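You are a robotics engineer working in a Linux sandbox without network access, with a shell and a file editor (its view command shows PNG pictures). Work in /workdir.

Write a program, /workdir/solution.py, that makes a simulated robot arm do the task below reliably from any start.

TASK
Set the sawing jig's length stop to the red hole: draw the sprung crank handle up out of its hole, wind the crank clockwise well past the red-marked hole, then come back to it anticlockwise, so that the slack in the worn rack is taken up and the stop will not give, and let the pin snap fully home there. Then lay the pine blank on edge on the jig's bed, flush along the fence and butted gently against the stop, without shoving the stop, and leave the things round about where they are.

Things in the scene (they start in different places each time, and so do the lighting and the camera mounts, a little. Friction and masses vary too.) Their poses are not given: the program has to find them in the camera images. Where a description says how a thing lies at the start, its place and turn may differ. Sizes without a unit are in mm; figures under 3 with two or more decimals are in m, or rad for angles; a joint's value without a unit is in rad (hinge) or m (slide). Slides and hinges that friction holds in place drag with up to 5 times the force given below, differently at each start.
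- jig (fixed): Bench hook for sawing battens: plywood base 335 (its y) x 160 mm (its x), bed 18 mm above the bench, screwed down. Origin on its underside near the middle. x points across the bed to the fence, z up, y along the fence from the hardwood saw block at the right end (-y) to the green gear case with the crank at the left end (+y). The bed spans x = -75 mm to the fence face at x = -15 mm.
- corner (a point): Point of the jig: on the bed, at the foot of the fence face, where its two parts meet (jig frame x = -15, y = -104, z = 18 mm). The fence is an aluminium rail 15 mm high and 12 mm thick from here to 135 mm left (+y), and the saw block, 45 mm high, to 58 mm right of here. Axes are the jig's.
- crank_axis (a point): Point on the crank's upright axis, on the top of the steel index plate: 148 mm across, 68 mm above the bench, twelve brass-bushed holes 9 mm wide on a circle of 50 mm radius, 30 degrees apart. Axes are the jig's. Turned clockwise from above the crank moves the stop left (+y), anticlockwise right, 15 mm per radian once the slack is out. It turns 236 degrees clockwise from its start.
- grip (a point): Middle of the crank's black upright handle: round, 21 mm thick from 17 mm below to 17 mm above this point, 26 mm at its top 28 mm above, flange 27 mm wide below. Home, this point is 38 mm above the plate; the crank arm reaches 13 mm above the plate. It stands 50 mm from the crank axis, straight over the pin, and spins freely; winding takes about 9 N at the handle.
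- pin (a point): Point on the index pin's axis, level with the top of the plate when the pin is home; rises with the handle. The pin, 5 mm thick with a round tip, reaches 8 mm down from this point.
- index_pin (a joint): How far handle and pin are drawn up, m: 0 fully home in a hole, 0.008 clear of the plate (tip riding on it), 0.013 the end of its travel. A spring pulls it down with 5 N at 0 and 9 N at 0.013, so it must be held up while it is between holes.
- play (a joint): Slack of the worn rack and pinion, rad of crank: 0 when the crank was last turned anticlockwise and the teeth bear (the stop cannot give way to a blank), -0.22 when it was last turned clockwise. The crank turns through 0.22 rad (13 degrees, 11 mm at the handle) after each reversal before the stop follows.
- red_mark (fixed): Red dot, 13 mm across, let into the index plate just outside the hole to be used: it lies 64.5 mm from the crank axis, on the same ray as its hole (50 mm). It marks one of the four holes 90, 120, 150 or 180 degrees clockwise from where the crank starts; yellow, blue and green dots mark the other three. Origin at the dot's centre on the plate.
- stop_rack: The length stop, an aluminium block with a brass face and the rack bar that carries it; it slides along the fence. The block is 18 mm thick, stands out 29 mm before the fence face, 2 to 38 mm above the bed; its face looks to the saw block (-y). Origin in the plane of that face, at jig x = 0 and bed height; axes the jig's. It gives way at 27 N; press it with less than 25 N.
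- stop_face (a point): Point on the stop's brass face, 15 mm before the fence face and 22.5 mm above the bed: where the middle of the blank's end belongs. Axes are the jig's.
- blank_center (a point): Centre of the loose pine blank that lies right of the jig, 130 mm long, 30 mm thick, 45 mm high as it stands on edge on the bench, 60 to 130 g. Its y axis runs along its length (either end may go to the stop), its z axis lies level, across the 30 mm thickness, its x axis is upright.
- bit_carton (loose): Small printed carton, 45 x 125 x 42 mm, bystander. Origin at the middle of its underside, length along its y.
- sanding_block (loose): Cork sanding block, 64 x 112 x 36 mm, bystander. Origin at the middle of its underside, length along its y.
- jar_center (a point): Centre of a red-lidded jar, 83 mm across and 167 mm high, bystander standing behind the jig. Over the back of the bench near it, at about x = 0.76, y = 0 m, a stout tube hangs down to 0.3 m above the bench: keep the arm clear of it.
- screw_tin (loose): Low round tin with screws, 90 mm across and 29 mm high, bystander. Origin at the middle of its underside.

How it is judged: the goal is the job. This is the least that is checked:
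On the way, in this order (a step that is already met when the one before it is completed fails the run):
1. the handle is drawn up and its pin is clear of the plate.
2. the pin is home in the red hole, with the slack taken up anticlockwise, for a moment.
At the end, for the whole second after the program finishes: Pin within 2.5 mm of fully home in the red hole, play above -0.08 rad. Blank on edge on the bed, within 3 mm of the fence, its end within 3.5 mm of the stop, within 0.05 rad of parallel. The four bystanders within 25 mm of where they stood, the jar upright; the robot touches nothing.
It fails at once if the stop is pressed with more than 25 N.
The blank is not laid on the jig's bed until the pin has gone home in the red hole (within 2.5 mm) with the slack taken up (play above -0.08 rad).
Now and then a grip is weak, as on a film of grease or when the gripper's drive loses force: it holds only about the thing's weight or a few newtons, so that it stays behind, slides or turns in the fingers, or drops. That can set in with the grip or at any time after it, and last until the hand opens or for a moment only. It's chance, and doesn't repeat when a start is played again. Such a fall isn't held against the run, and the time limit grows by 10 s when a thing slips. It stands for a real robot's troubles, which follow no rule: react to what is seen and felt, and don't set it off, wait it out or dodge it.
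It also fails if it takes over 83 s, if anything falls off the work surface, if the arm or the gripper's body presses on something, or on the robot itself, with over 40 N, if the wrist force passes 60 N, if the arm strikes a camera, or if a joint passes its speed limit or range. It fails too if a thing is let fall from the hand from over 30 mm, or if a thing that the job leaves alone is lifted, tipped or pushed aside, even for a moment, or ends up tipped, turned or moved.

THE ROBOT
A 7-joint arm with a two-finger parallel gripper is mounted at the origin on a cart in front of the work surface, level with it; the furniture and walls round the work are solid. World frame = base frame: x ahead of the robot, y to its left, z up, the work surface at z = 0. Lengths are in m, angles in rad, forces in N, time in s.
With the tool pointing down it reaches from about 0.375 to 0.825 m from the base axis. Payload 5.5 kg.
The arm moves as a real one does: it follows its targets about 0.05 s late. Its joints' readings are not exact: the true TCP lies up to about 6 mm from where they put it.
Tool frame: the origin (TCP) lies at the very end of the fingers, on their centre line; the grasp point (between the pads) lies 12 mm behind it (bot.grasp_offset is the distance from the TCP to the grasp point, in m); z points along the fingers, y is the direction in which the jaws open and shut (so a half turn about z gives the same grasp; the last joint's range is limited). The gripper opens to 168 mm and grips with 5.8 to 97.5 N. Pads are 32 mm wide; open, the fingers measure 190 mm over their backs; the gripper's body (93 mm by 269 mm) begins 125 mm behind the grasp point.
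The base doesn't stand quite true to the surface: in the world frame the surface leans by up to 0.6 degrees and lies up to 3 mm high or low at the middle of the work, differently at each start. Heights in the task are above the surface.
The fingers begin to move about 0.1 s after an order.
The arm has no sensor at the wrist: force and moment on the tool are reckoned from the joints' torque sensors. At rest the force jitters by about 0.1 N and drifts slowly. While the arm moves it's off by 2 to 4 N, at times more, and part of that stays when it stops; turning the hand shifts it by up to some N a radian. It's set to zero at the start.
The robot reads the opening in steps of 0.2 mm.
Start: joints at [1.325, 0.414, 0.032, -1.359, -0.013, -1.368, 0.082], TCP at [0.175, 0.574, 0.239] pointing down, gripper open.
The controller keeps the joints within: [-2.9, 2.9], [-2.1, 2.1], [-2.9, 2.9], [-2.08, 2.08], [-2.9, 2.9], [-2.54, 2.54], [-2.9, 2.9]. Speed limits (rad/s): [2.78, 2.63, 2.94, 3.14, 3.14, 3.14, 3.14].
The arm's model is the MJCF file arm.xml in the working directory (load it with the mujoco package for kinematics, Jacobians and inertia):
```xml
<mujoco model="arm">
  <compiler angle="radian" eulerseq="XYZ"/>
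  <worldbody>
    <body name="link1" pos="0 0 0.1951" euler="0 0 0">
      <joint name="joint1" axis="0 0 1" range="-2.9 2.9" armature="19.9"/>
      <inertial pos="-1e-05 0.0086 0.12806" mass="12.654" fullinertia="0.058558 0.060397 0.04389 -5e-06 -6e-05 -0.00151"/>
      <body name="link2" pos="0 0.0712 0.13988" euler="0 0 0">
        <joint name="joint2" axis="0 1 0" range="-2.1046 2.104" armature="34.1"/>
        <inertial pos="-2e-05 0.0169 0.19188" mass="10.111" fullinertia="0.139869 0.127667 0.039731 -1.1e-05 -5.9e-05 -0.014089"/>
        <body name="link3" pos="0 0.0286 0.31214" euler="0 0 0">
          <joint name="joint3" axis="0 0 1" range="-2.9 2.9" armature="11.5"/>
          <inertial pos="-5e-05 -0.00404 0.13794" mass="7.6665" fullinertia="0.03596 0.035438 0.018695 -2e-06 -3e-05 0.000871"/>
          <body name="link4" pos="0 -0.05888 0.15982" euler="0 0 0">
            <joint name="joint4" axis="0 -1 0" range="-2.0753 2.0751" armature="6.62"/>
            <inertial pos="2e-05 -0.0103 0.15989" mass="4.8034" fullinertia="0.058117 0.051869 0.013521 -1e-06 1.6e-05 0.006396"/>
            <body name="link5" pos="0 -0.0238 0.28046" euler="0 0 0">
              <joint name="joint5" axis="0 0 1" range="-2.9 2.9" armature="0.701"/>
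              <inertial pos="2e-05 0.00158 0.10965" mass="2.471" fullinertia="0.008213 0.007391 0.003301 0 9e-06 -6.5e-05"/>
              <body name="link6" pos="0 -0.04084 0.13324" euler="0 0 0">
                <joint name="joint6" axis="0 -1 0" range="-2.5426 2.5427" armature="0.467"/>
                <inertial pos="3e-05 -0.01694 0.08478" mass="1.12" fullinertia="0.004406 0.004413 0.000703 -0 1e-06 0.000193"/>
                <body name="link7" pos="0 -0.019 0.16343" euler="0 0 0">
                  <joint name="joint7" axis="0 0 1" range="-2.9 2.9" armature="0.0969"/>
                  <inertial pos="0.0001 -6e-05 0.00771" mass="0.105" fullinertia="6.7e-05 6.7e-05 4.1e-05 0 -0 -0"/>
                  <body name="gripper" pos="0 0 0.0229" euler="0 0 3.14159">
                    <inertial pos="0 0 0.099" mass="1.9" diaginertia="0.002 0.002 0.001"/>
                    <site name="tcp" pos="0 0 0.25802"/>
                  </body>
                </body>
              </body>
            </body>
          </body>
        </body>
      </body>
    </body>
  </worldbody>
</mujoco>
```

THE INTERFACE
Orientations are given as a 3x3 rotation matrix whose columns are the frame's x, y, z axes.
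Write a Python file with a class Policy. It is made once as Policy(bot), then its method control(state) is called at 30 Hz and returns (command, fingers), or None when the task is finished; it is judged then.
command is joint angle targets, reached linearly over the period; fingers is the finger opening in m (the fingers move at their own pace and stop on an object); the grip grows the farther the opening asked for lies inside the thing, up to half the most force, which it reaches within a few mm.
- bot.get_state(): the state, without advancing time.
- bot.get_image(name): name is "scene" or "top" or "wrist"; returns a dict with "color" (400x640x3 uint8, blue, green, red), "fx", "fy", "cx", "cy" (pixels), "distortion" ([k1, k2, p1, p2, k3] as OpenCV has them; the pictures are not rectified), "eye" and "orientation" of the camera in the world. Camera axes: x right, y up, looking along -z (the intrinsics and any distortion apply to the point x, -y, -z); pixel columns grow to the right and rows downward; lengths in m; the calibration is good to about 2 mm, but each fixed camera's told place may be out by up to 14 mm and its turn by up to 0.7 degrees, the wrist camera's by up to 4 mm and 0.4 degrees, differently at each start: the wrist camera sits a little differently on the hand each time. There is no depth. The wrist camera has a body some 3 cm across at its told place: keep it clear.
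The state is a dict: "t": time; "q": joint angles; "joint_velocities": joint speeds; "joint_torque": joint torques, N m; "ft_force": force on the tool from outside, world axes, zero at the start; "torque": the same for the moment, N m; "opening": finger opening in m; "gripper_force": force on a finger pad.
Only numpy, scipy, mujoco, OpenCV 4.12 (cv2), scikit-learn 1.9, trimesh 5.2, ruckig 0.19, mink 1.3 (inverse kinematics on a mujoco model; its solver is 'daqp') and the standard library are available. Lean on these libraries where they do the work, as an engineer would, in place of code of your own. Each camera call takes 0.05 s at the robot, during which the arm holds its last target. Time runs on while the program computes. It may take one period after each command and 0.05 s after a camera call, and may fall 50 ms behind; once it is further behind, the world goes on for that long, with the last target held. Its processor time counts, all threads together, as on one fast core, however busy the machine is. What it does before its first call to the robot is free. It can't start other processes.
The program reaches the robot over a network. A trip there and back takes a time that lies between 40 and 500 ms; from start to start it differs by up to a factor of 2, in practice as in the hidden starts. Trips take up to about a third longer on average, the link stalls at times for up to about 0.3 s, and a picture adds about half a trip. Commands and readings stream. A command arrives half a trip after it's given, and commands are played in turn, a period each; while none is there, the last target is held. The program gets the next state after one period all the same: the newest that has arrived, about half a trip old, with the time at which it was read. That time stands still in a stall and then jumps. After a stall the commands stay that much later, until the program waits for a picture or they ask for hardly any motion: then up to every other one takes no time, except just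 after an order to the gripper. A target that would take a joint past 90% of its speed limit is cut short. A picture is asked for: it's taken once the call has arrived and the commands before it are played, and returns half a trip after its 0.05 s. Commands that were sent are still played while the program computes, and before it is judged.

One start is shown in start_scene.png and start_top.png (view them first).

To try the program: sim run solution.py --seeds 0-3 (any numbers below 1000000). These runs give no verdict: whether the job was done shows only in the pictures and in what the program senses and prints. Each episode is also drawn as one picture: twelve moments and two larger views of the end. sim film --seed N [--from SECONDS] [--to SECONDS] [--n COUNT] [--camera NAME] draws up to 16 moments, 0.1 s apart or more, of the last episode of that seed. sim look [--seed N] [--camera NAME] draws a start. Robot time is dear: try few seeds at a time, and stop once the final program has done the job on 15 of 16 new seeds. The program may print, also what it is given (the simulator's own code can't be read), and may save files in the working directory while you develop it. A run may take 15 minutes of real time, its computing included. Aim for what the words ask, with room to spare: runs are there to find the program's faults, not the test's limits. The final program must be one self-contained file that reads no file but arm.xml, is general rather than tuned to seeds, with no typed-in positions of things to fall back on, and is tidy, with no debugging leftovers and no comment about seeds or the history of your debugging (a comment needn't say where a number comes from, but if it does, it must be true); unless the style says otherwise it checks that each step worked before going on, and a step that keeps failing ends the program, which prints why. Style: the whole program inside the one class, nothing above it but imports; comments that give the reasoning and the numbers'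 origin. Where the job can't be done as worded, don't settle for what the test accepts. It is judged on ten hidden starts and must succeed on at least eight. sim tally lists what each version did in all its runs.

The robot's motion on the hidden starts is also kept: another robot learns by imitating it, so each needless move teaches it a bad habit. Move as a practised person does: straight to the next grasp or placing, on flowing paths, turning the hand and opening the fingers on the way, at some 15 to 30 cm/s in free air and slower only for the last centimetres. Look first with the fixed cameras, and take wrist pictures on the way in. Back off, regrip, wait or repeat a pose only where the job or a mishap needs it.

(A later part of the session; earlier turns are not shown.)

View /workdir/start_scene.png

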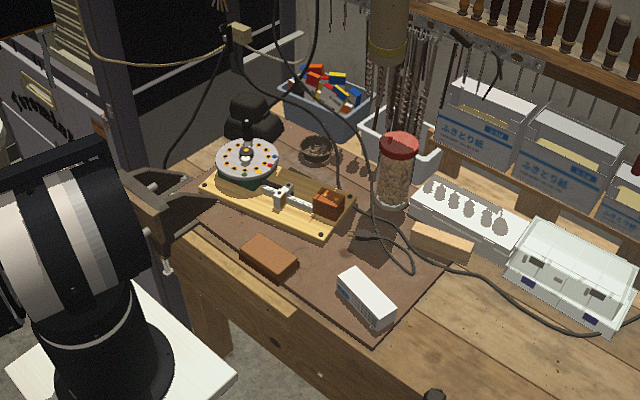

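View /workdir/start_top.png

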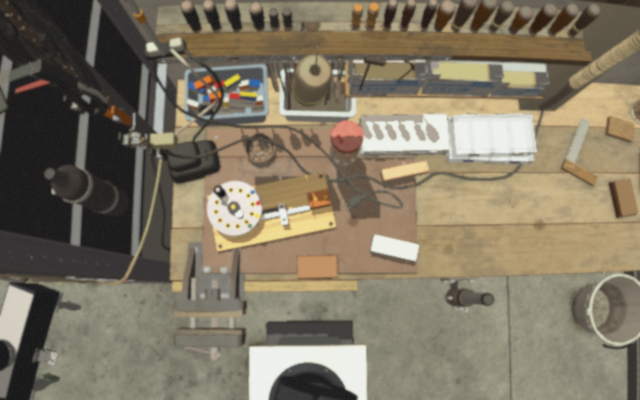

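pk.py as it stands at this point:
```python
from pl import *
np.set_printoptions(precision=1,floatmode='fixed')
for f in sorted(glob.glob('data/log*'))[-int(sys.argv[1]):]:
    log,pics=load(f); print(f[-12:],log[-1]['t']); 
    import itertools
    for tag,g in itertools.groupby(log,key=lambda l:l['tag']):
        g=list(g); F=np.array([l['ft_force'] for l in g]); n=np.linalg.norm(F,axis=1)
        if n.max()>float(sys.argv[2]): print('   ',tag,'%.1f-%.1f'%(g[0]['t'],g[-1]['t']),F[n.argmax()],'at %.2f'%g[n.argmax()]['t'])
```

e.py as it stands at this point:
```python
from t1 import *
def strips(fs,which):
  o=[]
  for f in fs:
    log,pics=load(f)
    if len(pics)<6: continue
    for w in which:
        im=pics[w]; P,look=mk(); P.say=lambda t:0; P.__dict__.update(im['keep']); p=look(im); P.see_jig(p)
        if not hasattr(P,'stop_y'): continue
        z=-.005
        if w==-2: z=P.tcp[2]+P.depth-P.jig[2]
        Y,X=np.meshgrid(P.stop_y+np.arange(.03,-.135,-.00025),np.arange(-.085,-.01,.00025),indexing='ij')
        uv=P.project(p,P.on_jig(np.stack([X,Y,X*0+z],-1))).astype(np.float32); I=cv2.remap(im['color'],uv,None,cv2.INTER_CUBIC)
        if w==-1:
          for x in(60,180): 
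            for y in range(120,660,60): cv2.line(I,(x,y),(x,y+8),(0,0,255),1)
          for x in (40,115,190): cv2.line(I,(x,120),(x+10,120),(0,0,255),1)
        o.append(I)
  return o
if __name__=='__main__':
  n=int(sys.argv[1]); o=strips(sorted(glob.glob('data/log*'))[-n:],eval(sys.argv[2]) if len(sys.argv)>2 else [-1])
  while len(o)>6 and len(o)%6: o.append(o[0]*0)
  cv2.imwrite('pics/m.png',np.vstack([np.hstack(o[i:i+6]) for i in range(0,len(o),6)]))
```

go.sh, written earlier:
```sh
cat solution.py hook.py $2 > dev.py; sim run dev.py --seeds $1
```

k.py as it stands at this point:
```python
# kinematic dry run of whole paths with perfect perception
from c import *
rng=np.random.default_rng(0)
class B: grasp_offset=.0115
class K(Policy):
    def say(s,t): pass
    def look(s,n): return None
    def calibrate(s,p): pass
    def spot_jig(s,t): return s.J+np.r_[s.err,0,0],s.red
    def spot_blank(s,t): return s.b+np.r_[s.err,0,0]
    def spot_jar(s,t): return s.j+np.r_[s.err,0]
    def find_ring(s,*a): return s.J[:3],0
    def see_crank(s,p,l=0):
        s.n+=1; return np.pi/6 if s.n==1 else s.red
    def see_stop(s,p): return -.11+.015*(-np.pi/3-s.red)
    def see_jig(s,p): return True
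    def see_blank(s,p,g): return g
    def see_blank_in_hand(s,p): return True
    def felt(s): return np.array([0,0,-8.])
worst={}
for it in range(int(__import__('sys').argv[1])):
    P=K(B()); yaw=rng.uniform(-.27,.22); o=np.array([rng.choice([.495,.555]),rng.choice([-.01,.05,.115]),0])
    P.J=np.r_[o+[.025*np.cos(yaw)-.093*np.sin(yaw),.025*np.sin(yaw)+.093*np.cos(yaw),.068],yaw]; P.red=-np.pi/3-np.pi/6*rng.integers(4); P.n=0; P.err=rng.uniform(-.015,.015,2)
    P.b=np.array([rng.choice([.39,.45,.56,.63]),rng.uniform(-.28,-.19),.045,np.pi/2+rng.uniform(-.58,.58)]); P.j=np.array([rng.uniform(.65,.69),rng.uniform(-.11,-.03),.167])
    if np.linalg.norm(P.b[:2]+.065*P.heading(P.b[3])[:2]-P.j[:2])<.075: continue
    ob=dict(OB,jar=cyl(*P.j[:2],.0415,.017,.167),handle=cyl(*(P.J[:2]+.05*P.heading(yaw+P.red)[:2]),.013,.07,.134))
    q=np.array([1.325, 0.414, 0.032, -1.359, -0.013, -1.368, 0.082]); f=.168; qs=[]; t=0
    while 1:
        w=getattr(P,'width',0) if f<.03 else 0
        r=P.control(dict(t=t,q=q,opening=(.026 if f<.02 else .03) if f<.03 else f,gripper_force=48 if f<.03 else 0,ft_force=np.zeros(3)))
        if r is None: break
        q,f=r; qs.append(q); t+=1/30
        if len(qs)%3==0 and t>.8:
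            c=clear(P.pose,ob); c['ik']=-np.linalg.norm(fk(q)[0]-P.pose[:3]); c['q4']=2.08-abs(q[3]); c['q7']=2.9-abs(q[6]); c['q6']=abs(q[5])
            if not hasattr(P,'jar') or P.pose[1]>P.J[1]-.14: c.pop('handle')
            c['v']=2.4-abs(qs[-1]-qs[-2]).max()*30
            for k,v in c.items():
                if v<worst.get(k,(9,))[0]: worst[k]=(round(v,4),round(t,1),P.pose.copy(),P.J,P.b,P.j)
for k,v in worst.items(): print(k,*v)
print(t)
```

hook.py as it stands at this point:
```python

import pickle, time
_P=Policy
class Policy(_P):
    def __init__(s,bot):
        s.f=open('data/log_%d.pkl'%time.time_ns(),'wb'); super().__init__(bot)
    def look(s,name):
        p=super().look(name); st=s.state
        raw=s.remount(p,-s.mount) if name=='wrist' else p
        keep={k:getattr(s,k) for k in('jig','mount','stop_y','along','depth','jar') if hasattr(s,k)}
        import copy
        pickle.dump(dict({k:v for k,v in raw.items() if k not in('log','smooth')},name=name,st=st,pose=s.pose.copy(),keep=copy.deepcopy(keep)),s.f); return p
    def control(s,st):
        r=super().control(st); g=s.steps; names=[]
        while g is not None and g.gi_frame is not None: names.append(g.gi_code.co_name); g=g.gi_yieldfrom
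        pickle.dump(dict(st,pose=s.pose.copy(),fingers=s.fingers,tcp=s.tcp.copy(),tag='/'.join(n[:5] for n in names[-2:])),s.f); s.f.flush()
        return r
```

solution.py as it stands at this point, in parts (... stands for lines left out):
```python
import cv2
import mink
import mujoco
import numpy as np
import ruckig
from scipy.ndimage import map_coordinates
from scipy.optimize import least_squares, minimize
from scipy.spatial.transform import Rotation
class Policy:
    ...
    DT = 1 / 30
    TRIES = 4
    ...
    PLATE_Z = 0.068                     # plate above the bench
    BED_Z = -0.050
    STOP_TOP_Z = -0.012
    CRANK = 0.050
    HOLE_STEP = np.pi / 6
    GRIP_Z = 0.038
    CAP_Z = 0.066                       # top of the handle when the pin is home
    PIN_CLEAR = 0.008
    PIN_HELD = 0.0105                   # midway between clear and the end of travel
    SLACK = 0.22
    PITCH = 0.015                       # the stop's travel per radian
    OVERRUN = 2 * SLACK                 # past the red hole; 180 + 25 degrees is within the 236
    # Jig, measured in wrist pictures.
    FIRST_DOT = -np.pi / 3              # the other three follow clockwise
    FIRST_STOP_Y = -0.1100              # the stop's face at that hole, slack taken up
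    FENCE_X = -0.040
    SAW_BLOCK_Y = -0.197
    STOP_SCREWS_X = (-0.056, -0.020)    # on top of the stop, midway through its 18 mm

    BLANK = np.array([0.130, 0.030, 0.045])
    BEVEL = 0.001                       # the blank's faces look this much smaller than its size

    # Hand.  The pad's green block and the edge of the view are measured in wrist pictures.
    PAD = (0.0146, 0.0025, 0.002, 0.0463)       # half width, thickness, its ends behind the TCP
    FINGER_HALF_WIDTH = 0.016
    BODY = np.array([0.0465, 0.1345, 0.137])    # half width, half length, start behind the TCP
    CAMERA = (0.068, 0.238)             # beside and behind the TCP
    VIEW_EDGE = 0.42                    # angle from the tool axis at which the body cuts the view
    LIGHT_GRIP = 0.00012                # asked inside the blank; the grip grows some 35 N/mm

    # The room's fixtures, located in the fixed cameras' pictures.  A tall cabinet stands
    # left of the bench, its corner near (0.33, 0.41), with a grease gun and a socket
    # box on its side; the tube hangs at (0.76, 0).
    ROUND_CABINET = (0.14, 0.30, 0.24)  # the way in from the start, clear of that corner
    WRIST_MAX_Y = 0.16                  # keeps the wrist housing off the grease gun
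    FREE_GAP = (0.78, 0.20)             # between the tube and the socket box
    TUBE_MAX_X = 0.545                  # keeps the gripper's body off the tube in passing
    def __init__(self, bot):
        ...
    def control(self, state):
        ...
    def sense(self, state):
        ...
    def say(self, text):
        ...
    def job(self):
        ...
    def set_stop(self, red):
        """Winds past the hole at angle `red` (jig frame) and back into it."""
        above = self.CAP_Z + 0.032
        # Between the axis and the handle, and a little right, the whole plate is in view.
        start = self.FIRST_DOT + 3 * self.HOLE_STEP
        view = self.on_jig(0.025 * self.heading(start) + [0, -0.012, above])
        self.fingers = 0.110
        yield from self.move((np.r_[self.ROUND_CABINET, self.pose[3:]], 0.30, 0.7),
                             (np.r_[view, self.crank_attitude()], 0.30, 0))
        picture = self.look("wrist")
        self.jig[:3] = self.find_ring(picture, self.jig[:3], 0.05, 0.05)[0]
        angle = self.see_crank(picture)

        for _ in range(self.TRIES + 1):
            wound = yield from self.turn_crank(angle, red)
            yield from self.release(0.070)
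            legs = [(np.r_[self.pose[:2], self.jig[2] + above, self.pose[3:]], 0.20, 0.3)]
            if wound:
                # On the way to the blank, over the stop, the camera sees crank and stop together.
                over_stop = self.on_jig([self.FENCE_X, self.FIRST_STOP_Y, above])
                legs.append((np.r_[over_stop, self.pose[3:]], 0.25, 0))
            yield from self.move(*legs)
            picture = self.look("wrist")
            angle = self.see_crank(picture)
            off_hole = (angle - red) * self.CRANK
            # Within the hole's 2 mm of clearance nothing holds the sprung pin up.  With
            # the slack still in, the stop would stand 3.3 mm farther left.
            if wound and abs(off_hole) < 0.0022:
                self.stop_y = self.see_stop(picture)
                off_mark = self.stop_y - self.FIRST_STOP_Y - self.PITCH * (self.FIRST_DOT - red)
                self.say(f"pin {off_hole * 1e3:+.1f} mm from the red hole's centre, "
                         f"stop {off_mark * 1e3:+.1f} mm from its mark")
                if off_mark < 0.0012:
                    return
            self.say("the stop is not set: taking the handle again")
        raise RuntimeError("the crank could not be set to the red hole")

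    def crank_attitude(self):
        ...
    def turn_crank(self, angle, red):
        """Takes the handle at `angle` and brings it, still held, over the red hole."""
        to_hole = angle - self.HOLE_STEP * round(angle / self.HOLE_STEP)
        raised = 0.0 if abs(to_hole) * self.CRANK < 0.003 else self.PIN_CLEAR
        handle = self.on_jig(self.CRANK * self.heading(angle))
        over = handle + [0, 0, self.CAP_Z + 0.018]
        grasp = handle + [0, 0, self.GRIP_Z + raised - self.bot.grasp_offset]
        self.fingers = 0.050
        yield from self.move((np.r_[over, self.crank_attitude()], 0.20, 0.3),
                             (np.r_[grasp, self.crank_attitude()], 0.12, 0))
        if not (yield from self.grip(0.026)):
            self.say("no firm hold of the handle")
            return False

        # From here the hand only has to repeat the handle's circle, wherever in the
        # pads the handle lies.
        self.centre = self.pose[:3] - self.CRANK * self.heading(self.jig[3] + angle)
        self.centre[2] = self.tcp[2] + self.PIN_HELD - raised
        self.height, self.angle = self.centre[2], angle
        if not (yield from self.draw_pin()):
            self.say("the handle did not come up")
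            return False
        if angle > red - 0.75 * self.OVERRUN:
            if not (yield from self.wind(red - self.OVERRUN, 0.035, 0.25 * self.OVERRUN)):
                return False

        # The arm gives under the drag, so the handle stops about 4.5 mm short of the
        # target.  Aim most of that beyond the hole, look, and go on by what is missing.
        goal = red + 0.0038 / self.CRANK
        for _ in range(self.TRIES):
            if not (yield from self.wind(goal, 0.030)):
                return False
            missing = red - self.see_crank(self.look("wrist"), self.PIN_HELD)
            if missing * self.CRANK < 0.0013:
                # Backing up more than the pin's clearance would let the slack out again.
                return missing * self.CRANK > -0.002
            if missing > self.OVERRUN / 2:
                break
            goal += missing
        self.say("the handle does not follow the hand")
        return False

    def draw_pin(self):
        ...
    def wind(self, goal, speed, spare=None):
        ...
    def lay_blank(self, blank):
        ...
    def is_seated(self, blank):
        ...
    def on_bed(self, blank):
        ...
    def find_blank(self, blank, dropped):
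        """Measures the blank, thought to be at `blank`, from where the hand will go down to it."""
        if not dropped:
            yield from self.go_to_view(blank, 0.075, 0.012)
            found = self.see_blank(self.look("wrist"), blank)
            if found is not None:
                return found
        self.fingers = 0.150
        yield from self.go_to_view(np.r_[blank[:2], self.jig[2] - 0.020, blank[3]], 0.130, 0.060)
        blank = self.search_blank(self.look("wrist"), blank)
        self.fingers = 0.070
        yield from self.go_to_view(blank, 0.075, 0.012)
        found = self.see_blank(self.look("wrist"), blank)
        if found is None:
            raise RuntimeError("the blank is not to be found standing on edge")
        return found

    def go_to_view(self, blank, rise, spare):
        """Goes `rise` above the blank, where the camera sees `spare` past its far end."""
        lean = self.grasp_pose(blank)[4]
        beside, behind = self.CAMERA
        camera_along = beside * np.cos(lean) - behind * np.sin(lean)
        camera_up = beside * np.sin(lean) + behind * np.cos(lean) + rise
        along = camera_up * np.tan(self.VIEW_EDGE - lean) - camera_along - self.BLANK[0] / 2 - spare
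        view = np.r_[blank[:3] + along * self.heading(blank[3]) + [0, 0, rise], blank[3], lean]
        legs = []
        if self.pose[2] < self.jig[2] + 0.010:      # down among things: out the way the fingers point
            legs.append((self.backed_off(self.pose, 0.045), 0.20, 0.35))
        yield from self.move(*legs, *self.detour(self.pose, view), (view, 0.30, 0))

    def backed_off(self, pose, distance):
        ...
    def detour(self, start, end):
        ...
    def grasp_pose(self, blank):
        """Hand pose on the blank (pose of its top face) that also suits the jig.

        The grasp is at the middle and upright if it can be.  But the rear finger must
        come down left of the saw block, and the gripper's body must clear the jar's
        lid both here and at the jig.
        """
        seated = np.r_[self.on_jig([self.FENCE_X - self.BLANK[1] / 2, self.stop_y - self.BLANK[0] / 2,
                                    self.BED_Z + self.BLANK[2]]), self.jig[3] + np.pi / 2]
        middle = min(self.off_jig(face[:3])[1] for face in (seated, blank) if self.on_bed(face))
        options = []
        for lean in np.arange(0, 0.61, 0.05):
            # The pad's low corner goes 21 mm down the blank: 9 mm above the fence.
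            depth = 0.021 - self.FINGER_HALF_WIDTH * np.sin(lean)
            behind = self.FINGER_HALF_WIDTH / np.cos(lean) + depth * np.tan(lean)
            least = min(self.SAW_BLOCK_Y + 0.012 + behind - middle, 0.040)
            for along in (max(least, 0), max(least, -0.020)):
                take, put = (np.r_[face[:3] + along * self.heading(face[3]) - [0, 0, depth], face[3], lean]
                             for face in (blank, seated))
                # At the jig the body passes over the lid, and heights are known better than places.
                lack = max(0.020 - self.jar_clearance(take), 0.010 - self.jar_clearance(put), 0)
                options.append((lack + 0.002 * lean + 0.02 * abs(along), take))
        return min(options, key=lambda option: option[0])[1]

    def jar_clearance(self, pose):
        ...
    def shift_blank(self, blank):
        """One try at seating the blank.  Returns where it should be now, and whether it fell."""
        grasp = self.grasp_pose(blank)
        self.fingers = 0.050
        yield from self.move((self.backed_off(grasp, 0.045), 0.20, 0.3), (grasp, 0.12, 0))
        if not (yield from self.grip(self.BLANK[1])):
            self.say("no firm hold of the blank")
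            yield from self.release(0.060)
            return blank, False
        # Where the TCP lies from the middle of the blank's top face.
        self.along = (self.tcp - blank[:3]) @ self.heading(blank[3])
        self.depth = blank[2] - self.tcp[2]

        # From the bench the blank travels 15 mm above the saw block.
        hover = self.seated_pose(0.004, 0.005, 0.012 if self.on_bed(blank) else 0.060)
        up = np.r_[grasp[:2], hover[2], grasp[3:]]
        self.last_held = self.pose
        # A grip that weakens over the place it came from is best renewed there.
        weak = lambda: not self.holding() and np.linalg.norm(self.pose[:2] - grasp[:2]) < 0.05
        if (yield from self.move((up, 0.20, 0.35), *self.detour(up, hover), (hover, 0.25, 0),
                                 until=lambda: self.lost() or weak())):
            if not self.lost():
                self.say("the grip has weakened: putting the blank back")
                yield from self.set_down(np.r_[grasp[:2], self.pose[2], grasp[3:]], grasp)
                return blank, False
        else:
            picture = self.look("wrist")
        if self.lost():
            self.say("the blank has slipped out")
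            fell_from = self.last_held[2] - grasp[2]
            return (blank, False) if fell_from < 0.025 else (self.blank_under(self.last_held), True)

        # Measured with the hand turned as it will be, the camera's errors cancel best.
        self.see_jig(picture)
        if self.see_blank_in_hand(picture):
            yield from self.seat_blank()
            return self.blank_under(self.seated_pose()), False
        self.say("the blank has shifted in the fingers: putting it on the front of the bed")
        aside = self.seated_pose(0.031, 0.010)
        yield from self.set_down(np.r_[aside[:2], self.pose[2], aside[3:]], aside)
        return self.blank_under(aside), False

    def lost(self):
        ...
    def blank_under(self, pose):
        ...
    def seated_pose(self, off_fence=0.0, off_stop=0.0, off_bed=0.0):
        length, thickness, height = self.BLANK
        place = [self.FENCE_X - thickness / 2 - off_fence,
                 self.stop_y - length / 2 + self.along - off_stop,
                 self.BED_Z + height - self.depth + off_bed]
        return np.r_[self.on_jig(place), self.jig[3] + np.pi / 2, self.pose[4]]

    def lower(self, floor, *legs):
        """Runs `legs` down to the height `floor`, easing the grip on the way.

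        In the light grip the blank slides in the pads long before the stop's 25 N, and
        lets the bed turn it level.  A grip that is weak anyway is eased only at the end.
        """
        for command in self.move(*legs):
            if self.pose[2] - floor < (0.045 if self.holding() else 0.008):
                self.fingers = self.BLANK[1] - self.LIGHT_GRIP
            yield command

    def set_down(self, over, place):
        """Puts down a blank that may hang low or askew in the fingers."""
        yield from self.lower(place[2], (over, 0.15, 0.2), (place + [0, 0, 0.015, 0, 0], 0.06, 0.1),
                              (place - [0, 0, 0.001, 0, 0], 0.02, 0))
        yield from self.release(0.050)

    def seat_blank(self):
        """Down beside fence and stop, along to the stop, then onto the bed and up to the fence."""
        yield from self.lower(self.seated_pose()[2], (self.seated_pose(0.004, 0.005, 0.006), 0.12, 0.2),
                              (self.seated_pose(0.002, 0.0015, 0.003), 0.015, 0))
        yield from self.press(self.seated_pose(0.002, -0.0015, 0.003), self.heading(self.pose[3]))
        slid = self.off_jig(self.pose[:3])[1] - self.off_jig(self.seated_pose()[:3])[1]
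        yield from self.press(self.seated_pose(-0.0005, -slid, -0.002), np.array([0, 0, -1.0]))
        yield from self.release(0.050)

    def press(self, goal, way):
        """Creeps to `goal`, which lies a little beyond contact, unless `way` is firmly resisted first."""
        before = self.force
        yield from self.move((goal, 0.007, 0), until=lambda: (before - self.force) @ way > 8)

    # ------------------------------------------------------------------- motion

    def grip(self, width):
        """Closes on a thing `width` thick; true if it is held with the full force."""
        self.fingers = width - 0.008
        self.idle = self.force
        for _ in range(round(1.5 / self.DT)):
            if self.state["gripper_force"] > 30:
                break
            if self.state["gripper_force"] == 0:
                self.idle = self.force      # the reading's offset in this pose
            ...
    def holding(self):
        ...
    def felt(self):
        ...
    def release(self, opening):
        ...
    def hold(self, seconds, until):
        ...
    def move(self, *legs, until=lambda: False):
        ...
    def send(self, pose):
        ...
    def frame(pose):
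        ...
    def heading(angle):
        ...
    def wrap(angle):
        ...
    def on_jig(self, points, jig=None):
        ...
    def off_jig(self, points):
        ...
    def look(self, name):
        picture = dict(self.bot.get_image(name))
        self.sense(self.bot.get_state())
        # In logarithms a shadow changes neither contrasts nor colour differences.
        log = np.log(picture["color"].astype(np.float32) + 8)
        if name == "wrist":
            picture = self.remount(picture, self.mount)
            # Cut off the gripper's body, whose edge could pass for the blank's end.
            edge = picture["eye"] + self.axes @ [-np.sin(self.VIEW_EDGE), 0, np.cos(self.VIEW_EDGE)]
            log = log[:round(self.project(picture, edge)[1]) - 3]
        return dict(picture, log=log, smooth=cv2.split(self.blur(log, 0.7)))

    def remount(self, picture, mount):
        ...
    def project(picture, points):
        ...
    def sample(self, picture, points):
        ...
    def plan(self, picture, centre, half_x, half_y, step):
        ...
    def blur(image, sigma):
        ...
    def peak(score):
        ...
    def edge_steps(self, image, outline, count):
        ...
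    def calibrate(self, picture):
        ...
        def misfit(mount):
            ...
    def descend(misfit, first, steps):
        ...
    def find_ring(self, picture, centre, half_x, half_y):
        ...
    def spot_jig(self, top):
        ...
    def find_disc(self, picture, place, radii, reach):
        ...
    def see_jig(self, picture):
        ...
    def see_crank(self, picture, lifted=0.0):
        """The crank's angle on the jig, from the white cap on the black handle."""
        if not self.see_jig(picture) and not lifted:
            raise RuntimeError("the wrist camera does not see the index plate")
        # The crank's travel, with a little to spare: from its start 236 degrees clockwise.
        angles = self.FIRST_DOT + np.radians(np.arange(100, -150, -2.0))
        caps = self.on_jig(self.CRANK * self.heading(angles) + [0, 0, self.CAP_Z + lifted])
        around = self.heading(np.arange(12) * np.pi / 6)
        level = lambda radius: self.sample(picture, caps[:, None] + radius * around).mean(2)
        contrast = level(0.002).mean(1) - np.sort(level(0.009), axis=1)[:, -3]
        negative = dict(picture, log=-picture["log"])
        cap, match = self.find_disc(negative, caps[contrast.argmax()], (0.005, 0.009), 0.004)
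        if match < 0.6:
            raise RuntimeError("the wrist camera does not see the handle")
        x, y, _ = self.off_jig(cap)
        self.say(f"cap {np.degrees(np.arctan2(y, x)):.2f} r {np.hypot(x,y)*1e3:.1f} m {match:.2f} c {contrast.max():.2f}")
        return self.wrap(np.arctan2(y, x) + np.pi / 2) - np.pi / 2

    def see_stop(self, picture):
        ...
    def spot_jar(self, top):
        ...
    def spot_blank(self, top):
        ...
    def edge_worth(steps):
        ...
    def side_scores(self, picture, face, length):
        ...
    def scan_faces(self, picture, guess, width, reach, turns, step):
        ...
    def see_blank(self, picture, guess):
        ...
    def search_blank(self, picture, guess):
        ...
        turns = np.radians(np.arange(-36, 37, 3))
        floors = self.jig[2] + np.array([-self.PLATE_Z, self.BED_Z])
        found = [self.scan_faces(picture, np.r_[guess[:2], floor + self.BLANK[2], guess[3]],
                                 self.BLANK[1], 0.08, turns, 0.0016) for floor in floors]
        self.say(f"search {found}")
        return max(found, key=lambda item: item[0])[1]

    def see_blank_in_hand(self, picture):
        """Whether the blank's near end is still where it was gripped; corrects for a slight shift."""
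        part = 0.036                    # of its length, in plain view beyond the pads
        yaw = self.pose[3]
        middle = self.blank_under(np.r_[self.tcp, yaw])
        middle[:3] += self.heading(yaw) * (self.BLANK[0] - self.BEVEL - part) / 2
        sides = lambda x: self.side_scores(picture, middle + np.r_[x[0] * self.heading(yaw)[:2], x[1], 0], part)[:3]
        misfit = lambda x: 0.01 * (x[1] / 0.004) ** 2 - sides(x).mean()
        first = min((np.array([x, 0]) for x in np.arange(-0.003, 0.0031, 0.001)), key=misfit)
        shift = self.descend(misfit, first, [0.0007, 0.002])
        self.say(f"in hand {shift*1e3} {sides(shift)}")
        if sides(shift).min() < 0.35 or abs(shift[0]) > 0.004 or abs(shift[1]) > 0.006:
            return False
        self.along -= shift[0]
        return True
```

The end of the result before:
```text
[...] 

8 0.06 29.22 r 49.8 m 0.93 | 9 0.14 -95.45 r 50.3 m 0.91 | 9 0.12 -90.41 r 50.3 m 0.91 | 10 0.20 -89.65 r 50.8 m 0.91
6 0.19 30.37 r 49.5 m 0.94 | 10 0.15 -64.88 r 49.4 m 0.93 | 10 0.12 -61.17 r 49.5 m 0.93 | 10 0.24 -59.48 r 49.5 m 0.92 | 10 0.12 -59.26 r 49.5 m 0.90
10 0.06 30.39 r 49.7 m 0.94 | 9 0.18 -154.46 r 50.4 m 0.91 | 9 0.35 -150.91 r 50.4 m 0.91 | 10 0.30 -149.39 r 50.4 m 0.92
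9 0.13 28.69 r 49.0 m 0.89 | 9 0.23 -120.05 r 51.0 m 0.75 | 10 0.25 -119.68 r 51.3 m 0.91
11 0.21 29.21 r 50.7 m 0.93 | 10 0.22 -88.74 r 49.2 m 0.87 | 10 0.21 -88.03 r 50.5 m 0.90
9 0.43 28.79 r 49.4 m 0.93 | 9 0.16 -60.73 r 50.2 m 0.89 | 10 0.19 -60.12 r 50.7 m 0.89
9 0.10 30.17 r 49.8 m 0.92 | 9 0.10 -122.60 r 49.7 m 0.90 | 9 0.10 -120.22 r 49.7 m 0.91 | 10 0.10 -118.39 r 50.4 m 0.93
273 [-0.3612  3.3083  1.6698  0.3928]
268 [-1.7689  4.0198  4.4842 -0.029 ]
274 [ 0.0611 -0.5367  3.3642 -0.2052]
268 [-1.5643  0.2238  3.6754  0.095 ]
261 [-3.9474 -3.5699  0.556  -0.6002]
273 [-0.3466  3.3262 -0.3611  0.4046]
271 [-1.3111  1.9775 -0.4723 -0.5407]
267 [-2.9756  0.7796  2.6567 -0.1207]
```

```bash
cd /workdir; python - <<'E'
exec(open('ed.py').read())
rep('''            edge = picture["eye"] + self.axes @ [-np.sin(self.VIEW_EDGE), 0, np.cos(self.VIEW_EDGE)]
            log = log[:round(self.project(picture, edge)[1]) - 3]''','''            log = log[:round(self.project(picture, self.tcp + self.axes @ self.VIEW_EDGE)[1]) - 3]''')
rep('''    CAMERA = (0.068, 0.238)             # beside and behind the TCP
    VIEW_EDGE = 0.42                    # angle from the tool axis at which the body cuts the view
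''','''    CAMERA = np.array([0.068, 0, -0.238])       # tool frame
    VIEW_EDGE = np.array([0.022, 0, -0.137])    # where the gripper's body cuts the camera's view
''')
between("        beside, behind = self.CAMERA","        view = np.r_[blank[:3] + along",'''        axes = self.frame([0, 0, 0, 0, lean])
        camera, sight = axes @ self.CAMERA, axes @ (self.VIEW_EDGE - self.CAMERA)
        last_seen = camera[0] - sight[0] / sight[2] * (camera[2] + rise)
        along = -last_seen - self.BLANK[0] / 2 - spare
''')
rep("self.go_to_view(blank, 0.075, 0.012)\n            found","self.go_to_view(blank, 0.075, 0.020)\n            found")
rep("self.go_to_view(blank, 0.075, 0.012)\n        found","self.go_to_view(blank, 0.075, 0.020)\n        found")
rep('''        angle = self.see_crank(picture)

        for _''','''        # The bench leans and the hand is not quite true, so the handle's top seems a
        # millimetre or so off its hole, the same way all round.  At the start it is home.
        slant = self.see_cap(picture) - self.CRANK * self.heading(start)
        self.slant = slant if np.linalg.norm(slant) < 0.003 else np.zeros(3)
        angle = self.see_crank(picture)

        for _''')
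rep("handle = self.on_jig(self.CRANK * self.heading(angle))","handle = self.on_jig(self.CRANK * self.heading(angle) + self.slant)")
rep('''        """The crank's angle on the jig, from the white cap on the black handle."""
''','''        """The crank's angle on the jig."""
        x, y, _ = self.see_cap(picture, lifted) - self.slant
        self.say(f"cap {np.degrees(np.arctan2(y, x)):.2f} r {np.hypot(x,y)*1e3:.1f}")
        return self.wrap(np.arctan2(y, x) + np.pi / 2) - np.pi / 2

    def see_cap(self, picture, lifted=0.0):
        """The place on the plate under the white cap on the black handle."""
''')
between("        x, y, _ = self.off_jig(cap)","    def see_stop",'''        return self.off_jig(cap) * [1, 1, 0]

''')
rep("goal = red + 0.0038","goal = red + 0.0036")
rep("abs(off_hole) < 0.0022","abs(off_hole) < 0.0023")
rep("if off_mark < 0.0012","if off_mark < 0.0015")
rep("FIRST_STOP_Y = -0.1100","FIRST_STOP_Y = -0.1098")
rep('''            # The pad's low corner goes 21 mm down the blank: 9 mm above the fence.
            depth = 0.021''','''            # The pad's low corner goes 19 mm down the blank: 11 mm above the fence.
            depth = 0.019''')
between("        # From the bench the blank travels","        up = np.r_[grasp",'''        if self.on_bed(blank) and self.off_jig(blank[:3])[1] + self.BLANK[0] / 2 < self.stop_y + 0.003:
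            yield from self.seat_blank()        # nothing is in the way: just slide it
            return self.blank_under(self.seated_pose()), False

        # The blank travels 15 mm above the saw block.
        hover = self.seated_pose(0.004, 0.005, 0.060)
''')
between("    def lower","    # ------------------------------------------------------------------- motion",'''    def lower(self, floor, *legs):
        """Runs `legs` down to the height `floor`, easing the grip above the stop's top.

        In the light grip the blank slides in the pads at 10 to 15 N, well before the
        stop's 25 N, and lets the bed turn it level.
        """
        for command, _ in self.move(*legs):
            if self.pose[2] - floor < 0.050:
                self.fingers = self.BLANK[1] - self.LIGHT_GRIP
            yield command, self.fingers

    def set_down(self, over, place):
        """Puts down a blank that may hang low or askew in the fingers."""
        yield from self.lower(place[2], (over, 0.15, 0.2), (place + [0, 0, 0.015, 0, 0], 0.06, 0.1),
                              (place - [0, 0, 0.002, 0, 0], 0.02, 0))
        yield from self.release(0.050)

    def seat_blank(self):
        """Down beside fence and stop, along to the stop, then up to the fence and onto the bed."""
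        seated = self.seated_pose()
        yield from self.lower(seated[2], (self.seated_pose(0.004, 0.005, 0.005), 0.12, 0.2),
                              (self.seated_pose(0.002, 0.0015, 0.002), 0.015, 0))
        along, down = self.heading(seated[3]), np.array([0, 0, -1.0])
        yield from self.press(along, 0.0055)
        # Towards the fence the pads push squarely and nothing can slide, so only just touch.
        to_fence = 0.0028 * self.heading(self.jig[3]) + 0.002 * down
        yield from self.move((self.pose + np.r_[to_fence, 0, 0], 0.010, 0))
        yield from self.press(down, 0.006)
        yield from self.release(0.050)

    def press(self, way, most):
        """Creeps along `way` until it is resisted by more than the force reading's error."""
        before = self.force
        yield from self.move((self.pose + np.r_[way * most, 0, 0], 0.008, 0),
                             until=lambda: (before - self.force) @ way > 4.5)

''')
between("    def see_blank_in_hand",None,'''    def see_blank_in_hand(self, picture):
        """Whether the blank's near end is still where it was gripped."""
        part = 0.036                    # of its length, in plain view beyond the pads
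        yaw = self.pose[3]
        along = np.r_[self.heading(yaw), 0]
        face = self.blank_under(np.r_[self.tcp, yaw]) + along * (self.BLANK[0] - self.BEVEL - part) / 2
        weakest = max(self.side_scores(picture, face + along * shift + [0, 0, rise, 0], part)[:3].min()
                      for shift in np.linspace(-0.002, 0.002, 5) for rise in (-0.004, 0, 0.004))
        self.say(f"in hand {weakest}")
        return weakest > 0.33           # wood grain alone scores about 0.25
''')
save()
E
sed -i "s/for k in('jig',/for k in('slant','jig',/" hook.py
cat > hook2.py <<'E'
_Q=Policy
class Policy(_Q):
    def see_blank_in_hand(s,p):
        im=s.bot.get_image('scene'); im['st']=s.bot.get_state(); pickle.dump(im,open('data/scene.pkl','wb'))
        return super().see_blank_in_hand(p)
E
sh go.sh 25,100,101,102 hook2.py | grep -v "  jig \["; python pk.py 4 9;  python e.py 4 [-2,-1]
```

View /workdir/pics/m.png

```text
seed 25: ran (25.85 s, 0.12 s of it while the program computed)
  peaks (forces smoothed over 0.04 s; joint_speed as a share of its limit): {'wrist_N': 20.56, 'joint_speed': 0.42}
  printed:
      0.5 s  mount [-0.34988677  3.29231081 -0.34502908  0.34933323] -0.0824082852764563
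      3.8 s  cap 30.01 r 50.0
     11.7 s  cap -91.59 r 48.6
     12.1 s  cap -90.18 r 48.6
     14.1 s  cap -88.60 r 50.1
     14.1 s  pin +1.2 mm from the red hole's centre, stop -0.3 mm from its mark
     15.9 s  blank [ 0.62865448 -0.26288455  0.04517435  1.22026106] guess [ 0.62811189 -0.25687479  0.04663938  1.25663706] sides [0.7328879  0.78801155 0.7978742  0.43573126] 0.6764508080482482
     19.9 s  in hand 0.5634519457817078
     24.5 s  blank [ 0.50956164 -0.04602144  0.06590966  1.51270011] guess [ 0.50904037 -0.04714199  0.06554128  1.50631898] sides [0.73436    0.601671   0.73510075 0.75513595] 0.7213646054267883
     24.5 s  blank -0.6 mm from the fence, -0.7 mm from the stop, +0.006 rad askew
     24.5 s  done
seed 100: ran (26.27 s, 0.17 s of it while the program computed)
  peaks (forces smoothed over 0.04 s; joint_speed as a share of its limit): {'wrist_N': 15.48, 'joint_speed': 0.41}
  printed:
      0.4 s  mount [ 0.52405468  0.46201925 -0.12887324 -0.1162113 ] -0.060633785091340535
      3.7 s  cap 30.00 r 50.0
     12.4 s  cap -150.94 r 50.3
     14.4 s  cap -151.17 r 50.1
     14.4 s  pin -1.0 mm from the red hole's centre, stop -0.5 mm from its mark
     16.4 s  blank [ 0.61988175 -0.25807366  0.04530077  2.07018158] guess [ 0.61771735 -0.2576919   0.04676941  2.0943951 ] sides [0.70442694 0.73443097 0.7223198  0.7358875 ] 0.7172785413265228
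     20.6 s  in hand 0.6382847428321838
     24.9 s  blank [0.50102871 0.01287427 0.06503737 1.34675171] guess [0.49999006 0.01171419 0.0648429  1.34273425] sides [0.66899246 0.6773942  0.7167983  0.45805654] 0.5844905686378479
     24.9 s  blank -0.9 mm from the fence, -0.9 mm from the stop, +0.003 rad askew
     24.9 s  done
seed 101: ran (27.24 s, 0.12 s of it while the program computed)
  peaks (forces smoothed over 0.04 s; joint_speed as a share of its limit): {'wrist_N': 26.8, 'joint_speed': 0.41}
  printed:
      0.5 s  mount [-0.10167412  0.14485091  1.35072349  0.4306993 ] -0.08084801211953163
      3.8 s  cap 29.99 r 50.0
     13.4 s  cap -153.00 r 49.9
     13.8 s  cap -149.80 r 49.9
     15.7 s  cap -149.83 r 50.2
     15.7 s  pin +0.1 mm from the red hole's centre, stop -0.2 mm from its mark
     17.5 s  blank [ 0.46460796 -0.26076472  0.0437319   1.44479704] guess [ 0.46364488 -0.25723221  0.0447501   1.41371669] sides [0.67501265 0.74029154 0.7294433  0.75976664] 0.738068785071373
     21.3 s  in hand 0.45550549030303955
     25.8 s  blank [ 0.51501958 -0.0149522   0.06343272  1.62246964] guess [ 0.51412529 -0.01641672  0.06329735  1.62317626] sides [0.71332985 0.7296598  0.5377901  0.46206415] 0.6493763440847395
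     25.8 s  blank -0.4 mm from the fence, -1.1 mm from the stop, -0.002 rad askew
     25.8 s  done
seed 102: ran (25.46 s, 0.21 s of it while the program computed)
  peaks (forces smoothed over 0.04 s; joint_speed as a share of its limit): {'wrist_N': 19.89, 'joint_speed': 0.41}
  printed:
      0.4 s  mount [-3.83400966  0.61939909 -3.47684749  0.22127959] -0.08232353797013109
      3.6 s  cap 29.99 r 50.0
     11.4 s  cap -91.79 r 49.0
     11.7 s  cap -90.31 r 49.0
     13.7 s  cap -88.98 r 50.0
     13.7 s  pin +0.9 mm from the red hole's centre, stop +0.1 mm from its mark
     15.6 s  blank [ 0.62687429 -0.27840744  0.04423115  1.21171006] guess [ 0.62593276 -0.27741163  0.0473334   1.20427718] sides [0.63695306 0.7350492  0.7277964  0.78221303] 0.7101005816459656
     19.5 s  in hand 0.5841234922409058
     24.1 s  blank [ 0.47974359 -0.04654578  0.06543439  1.47361667] guess [ 0.47918258 -0.04746758  0.06557297  1.47532021] sides [0.596362  0.6662242 0.7589336 0.4060476] 0.555793526470661
     24.1 s  blank -0.4 mm from the fence, -0.6 mm from the stop, -0.001 rad askew
     24.1 s  done
seed 25 drawn, picture: /workdir/pics/film_19_25.png
seed 100 drawn, picture: /workdir/pics/film_19_100.png
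seed 101 drawn, picture: /workdir/pics/film_19_101.png
seed 102 drawn, picture: /workdir/pics/film_19_102.png
4 run
35208980.pkl 24.1917
    draw_/hold 6.1-6.1 [-5.5  0.3 -7.9] at 6.12
    turn_/wind 6.2-11.8 [-12.7  10.0  -5.5] at 7.11
    relea/hold 11.9-12.4 [-9.3 -5.0 -7.3] at 12.15
    seat_/move 21.7-22.1 [ -3.3 -10.5   1.4] at 21.88
    press/move 22.2-22.7 [-11.5  -9.9   5.7] at 22.69
    relea/hold 22.7-23.0 [-16.4   1.1  17.6] at 22.90
02424580.pkl 25.625
    draw_/hold 6.0-6.1 [-5.3 -0.2 -8.7] at 6.09
    turn_/wind 6.1-13.5 [-14.2   7.5  -8.9] at 7.16
    relea/hold 13.6-14.0 [-7.9  7.5 -9.1] at 13.88
    seat_/move 23.1-23.5 [ -3.2 -14.2  -0.0] at 23.46
    press/move 23.6-24.2 [-12.5 -13.0   4.4] at 24.18
    relea/hold 24.2-24.5 [-18.3  -3.1  21.3] at 24.43
11279496.pkl 23.8
    turn_/wind 5.8-11.5 [ 9.0  9.3 -8.5] at 9.68
    relea/hold 11.5-11.7 [-7.6 -2.2 -7.0] at 11.72
    press/move 21.9-22.3 [-8.8 -6.0  3.8] at 22.34
    relea/hold 22.4-22.6 [-12.5   3.7  14.0] at 22.53
86384529.pkl 24.6
    turn_/wind 6.0-12.2 [-8.8  9.1 -7.9] at 6.75
    relea/hold 12.2-12.7 [-3.6  8.4 -6.8] at 12.22
    seat_/move 22.3-22.8 [ -2.9 -10.3   1.5] at 22.63
    press/move 22.8-23.2 [-5.1 -9.5  4.0] at 23.14
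    relea/hold 23.2-23.4 [-9.4  3.2 13.4] at 23.32
```

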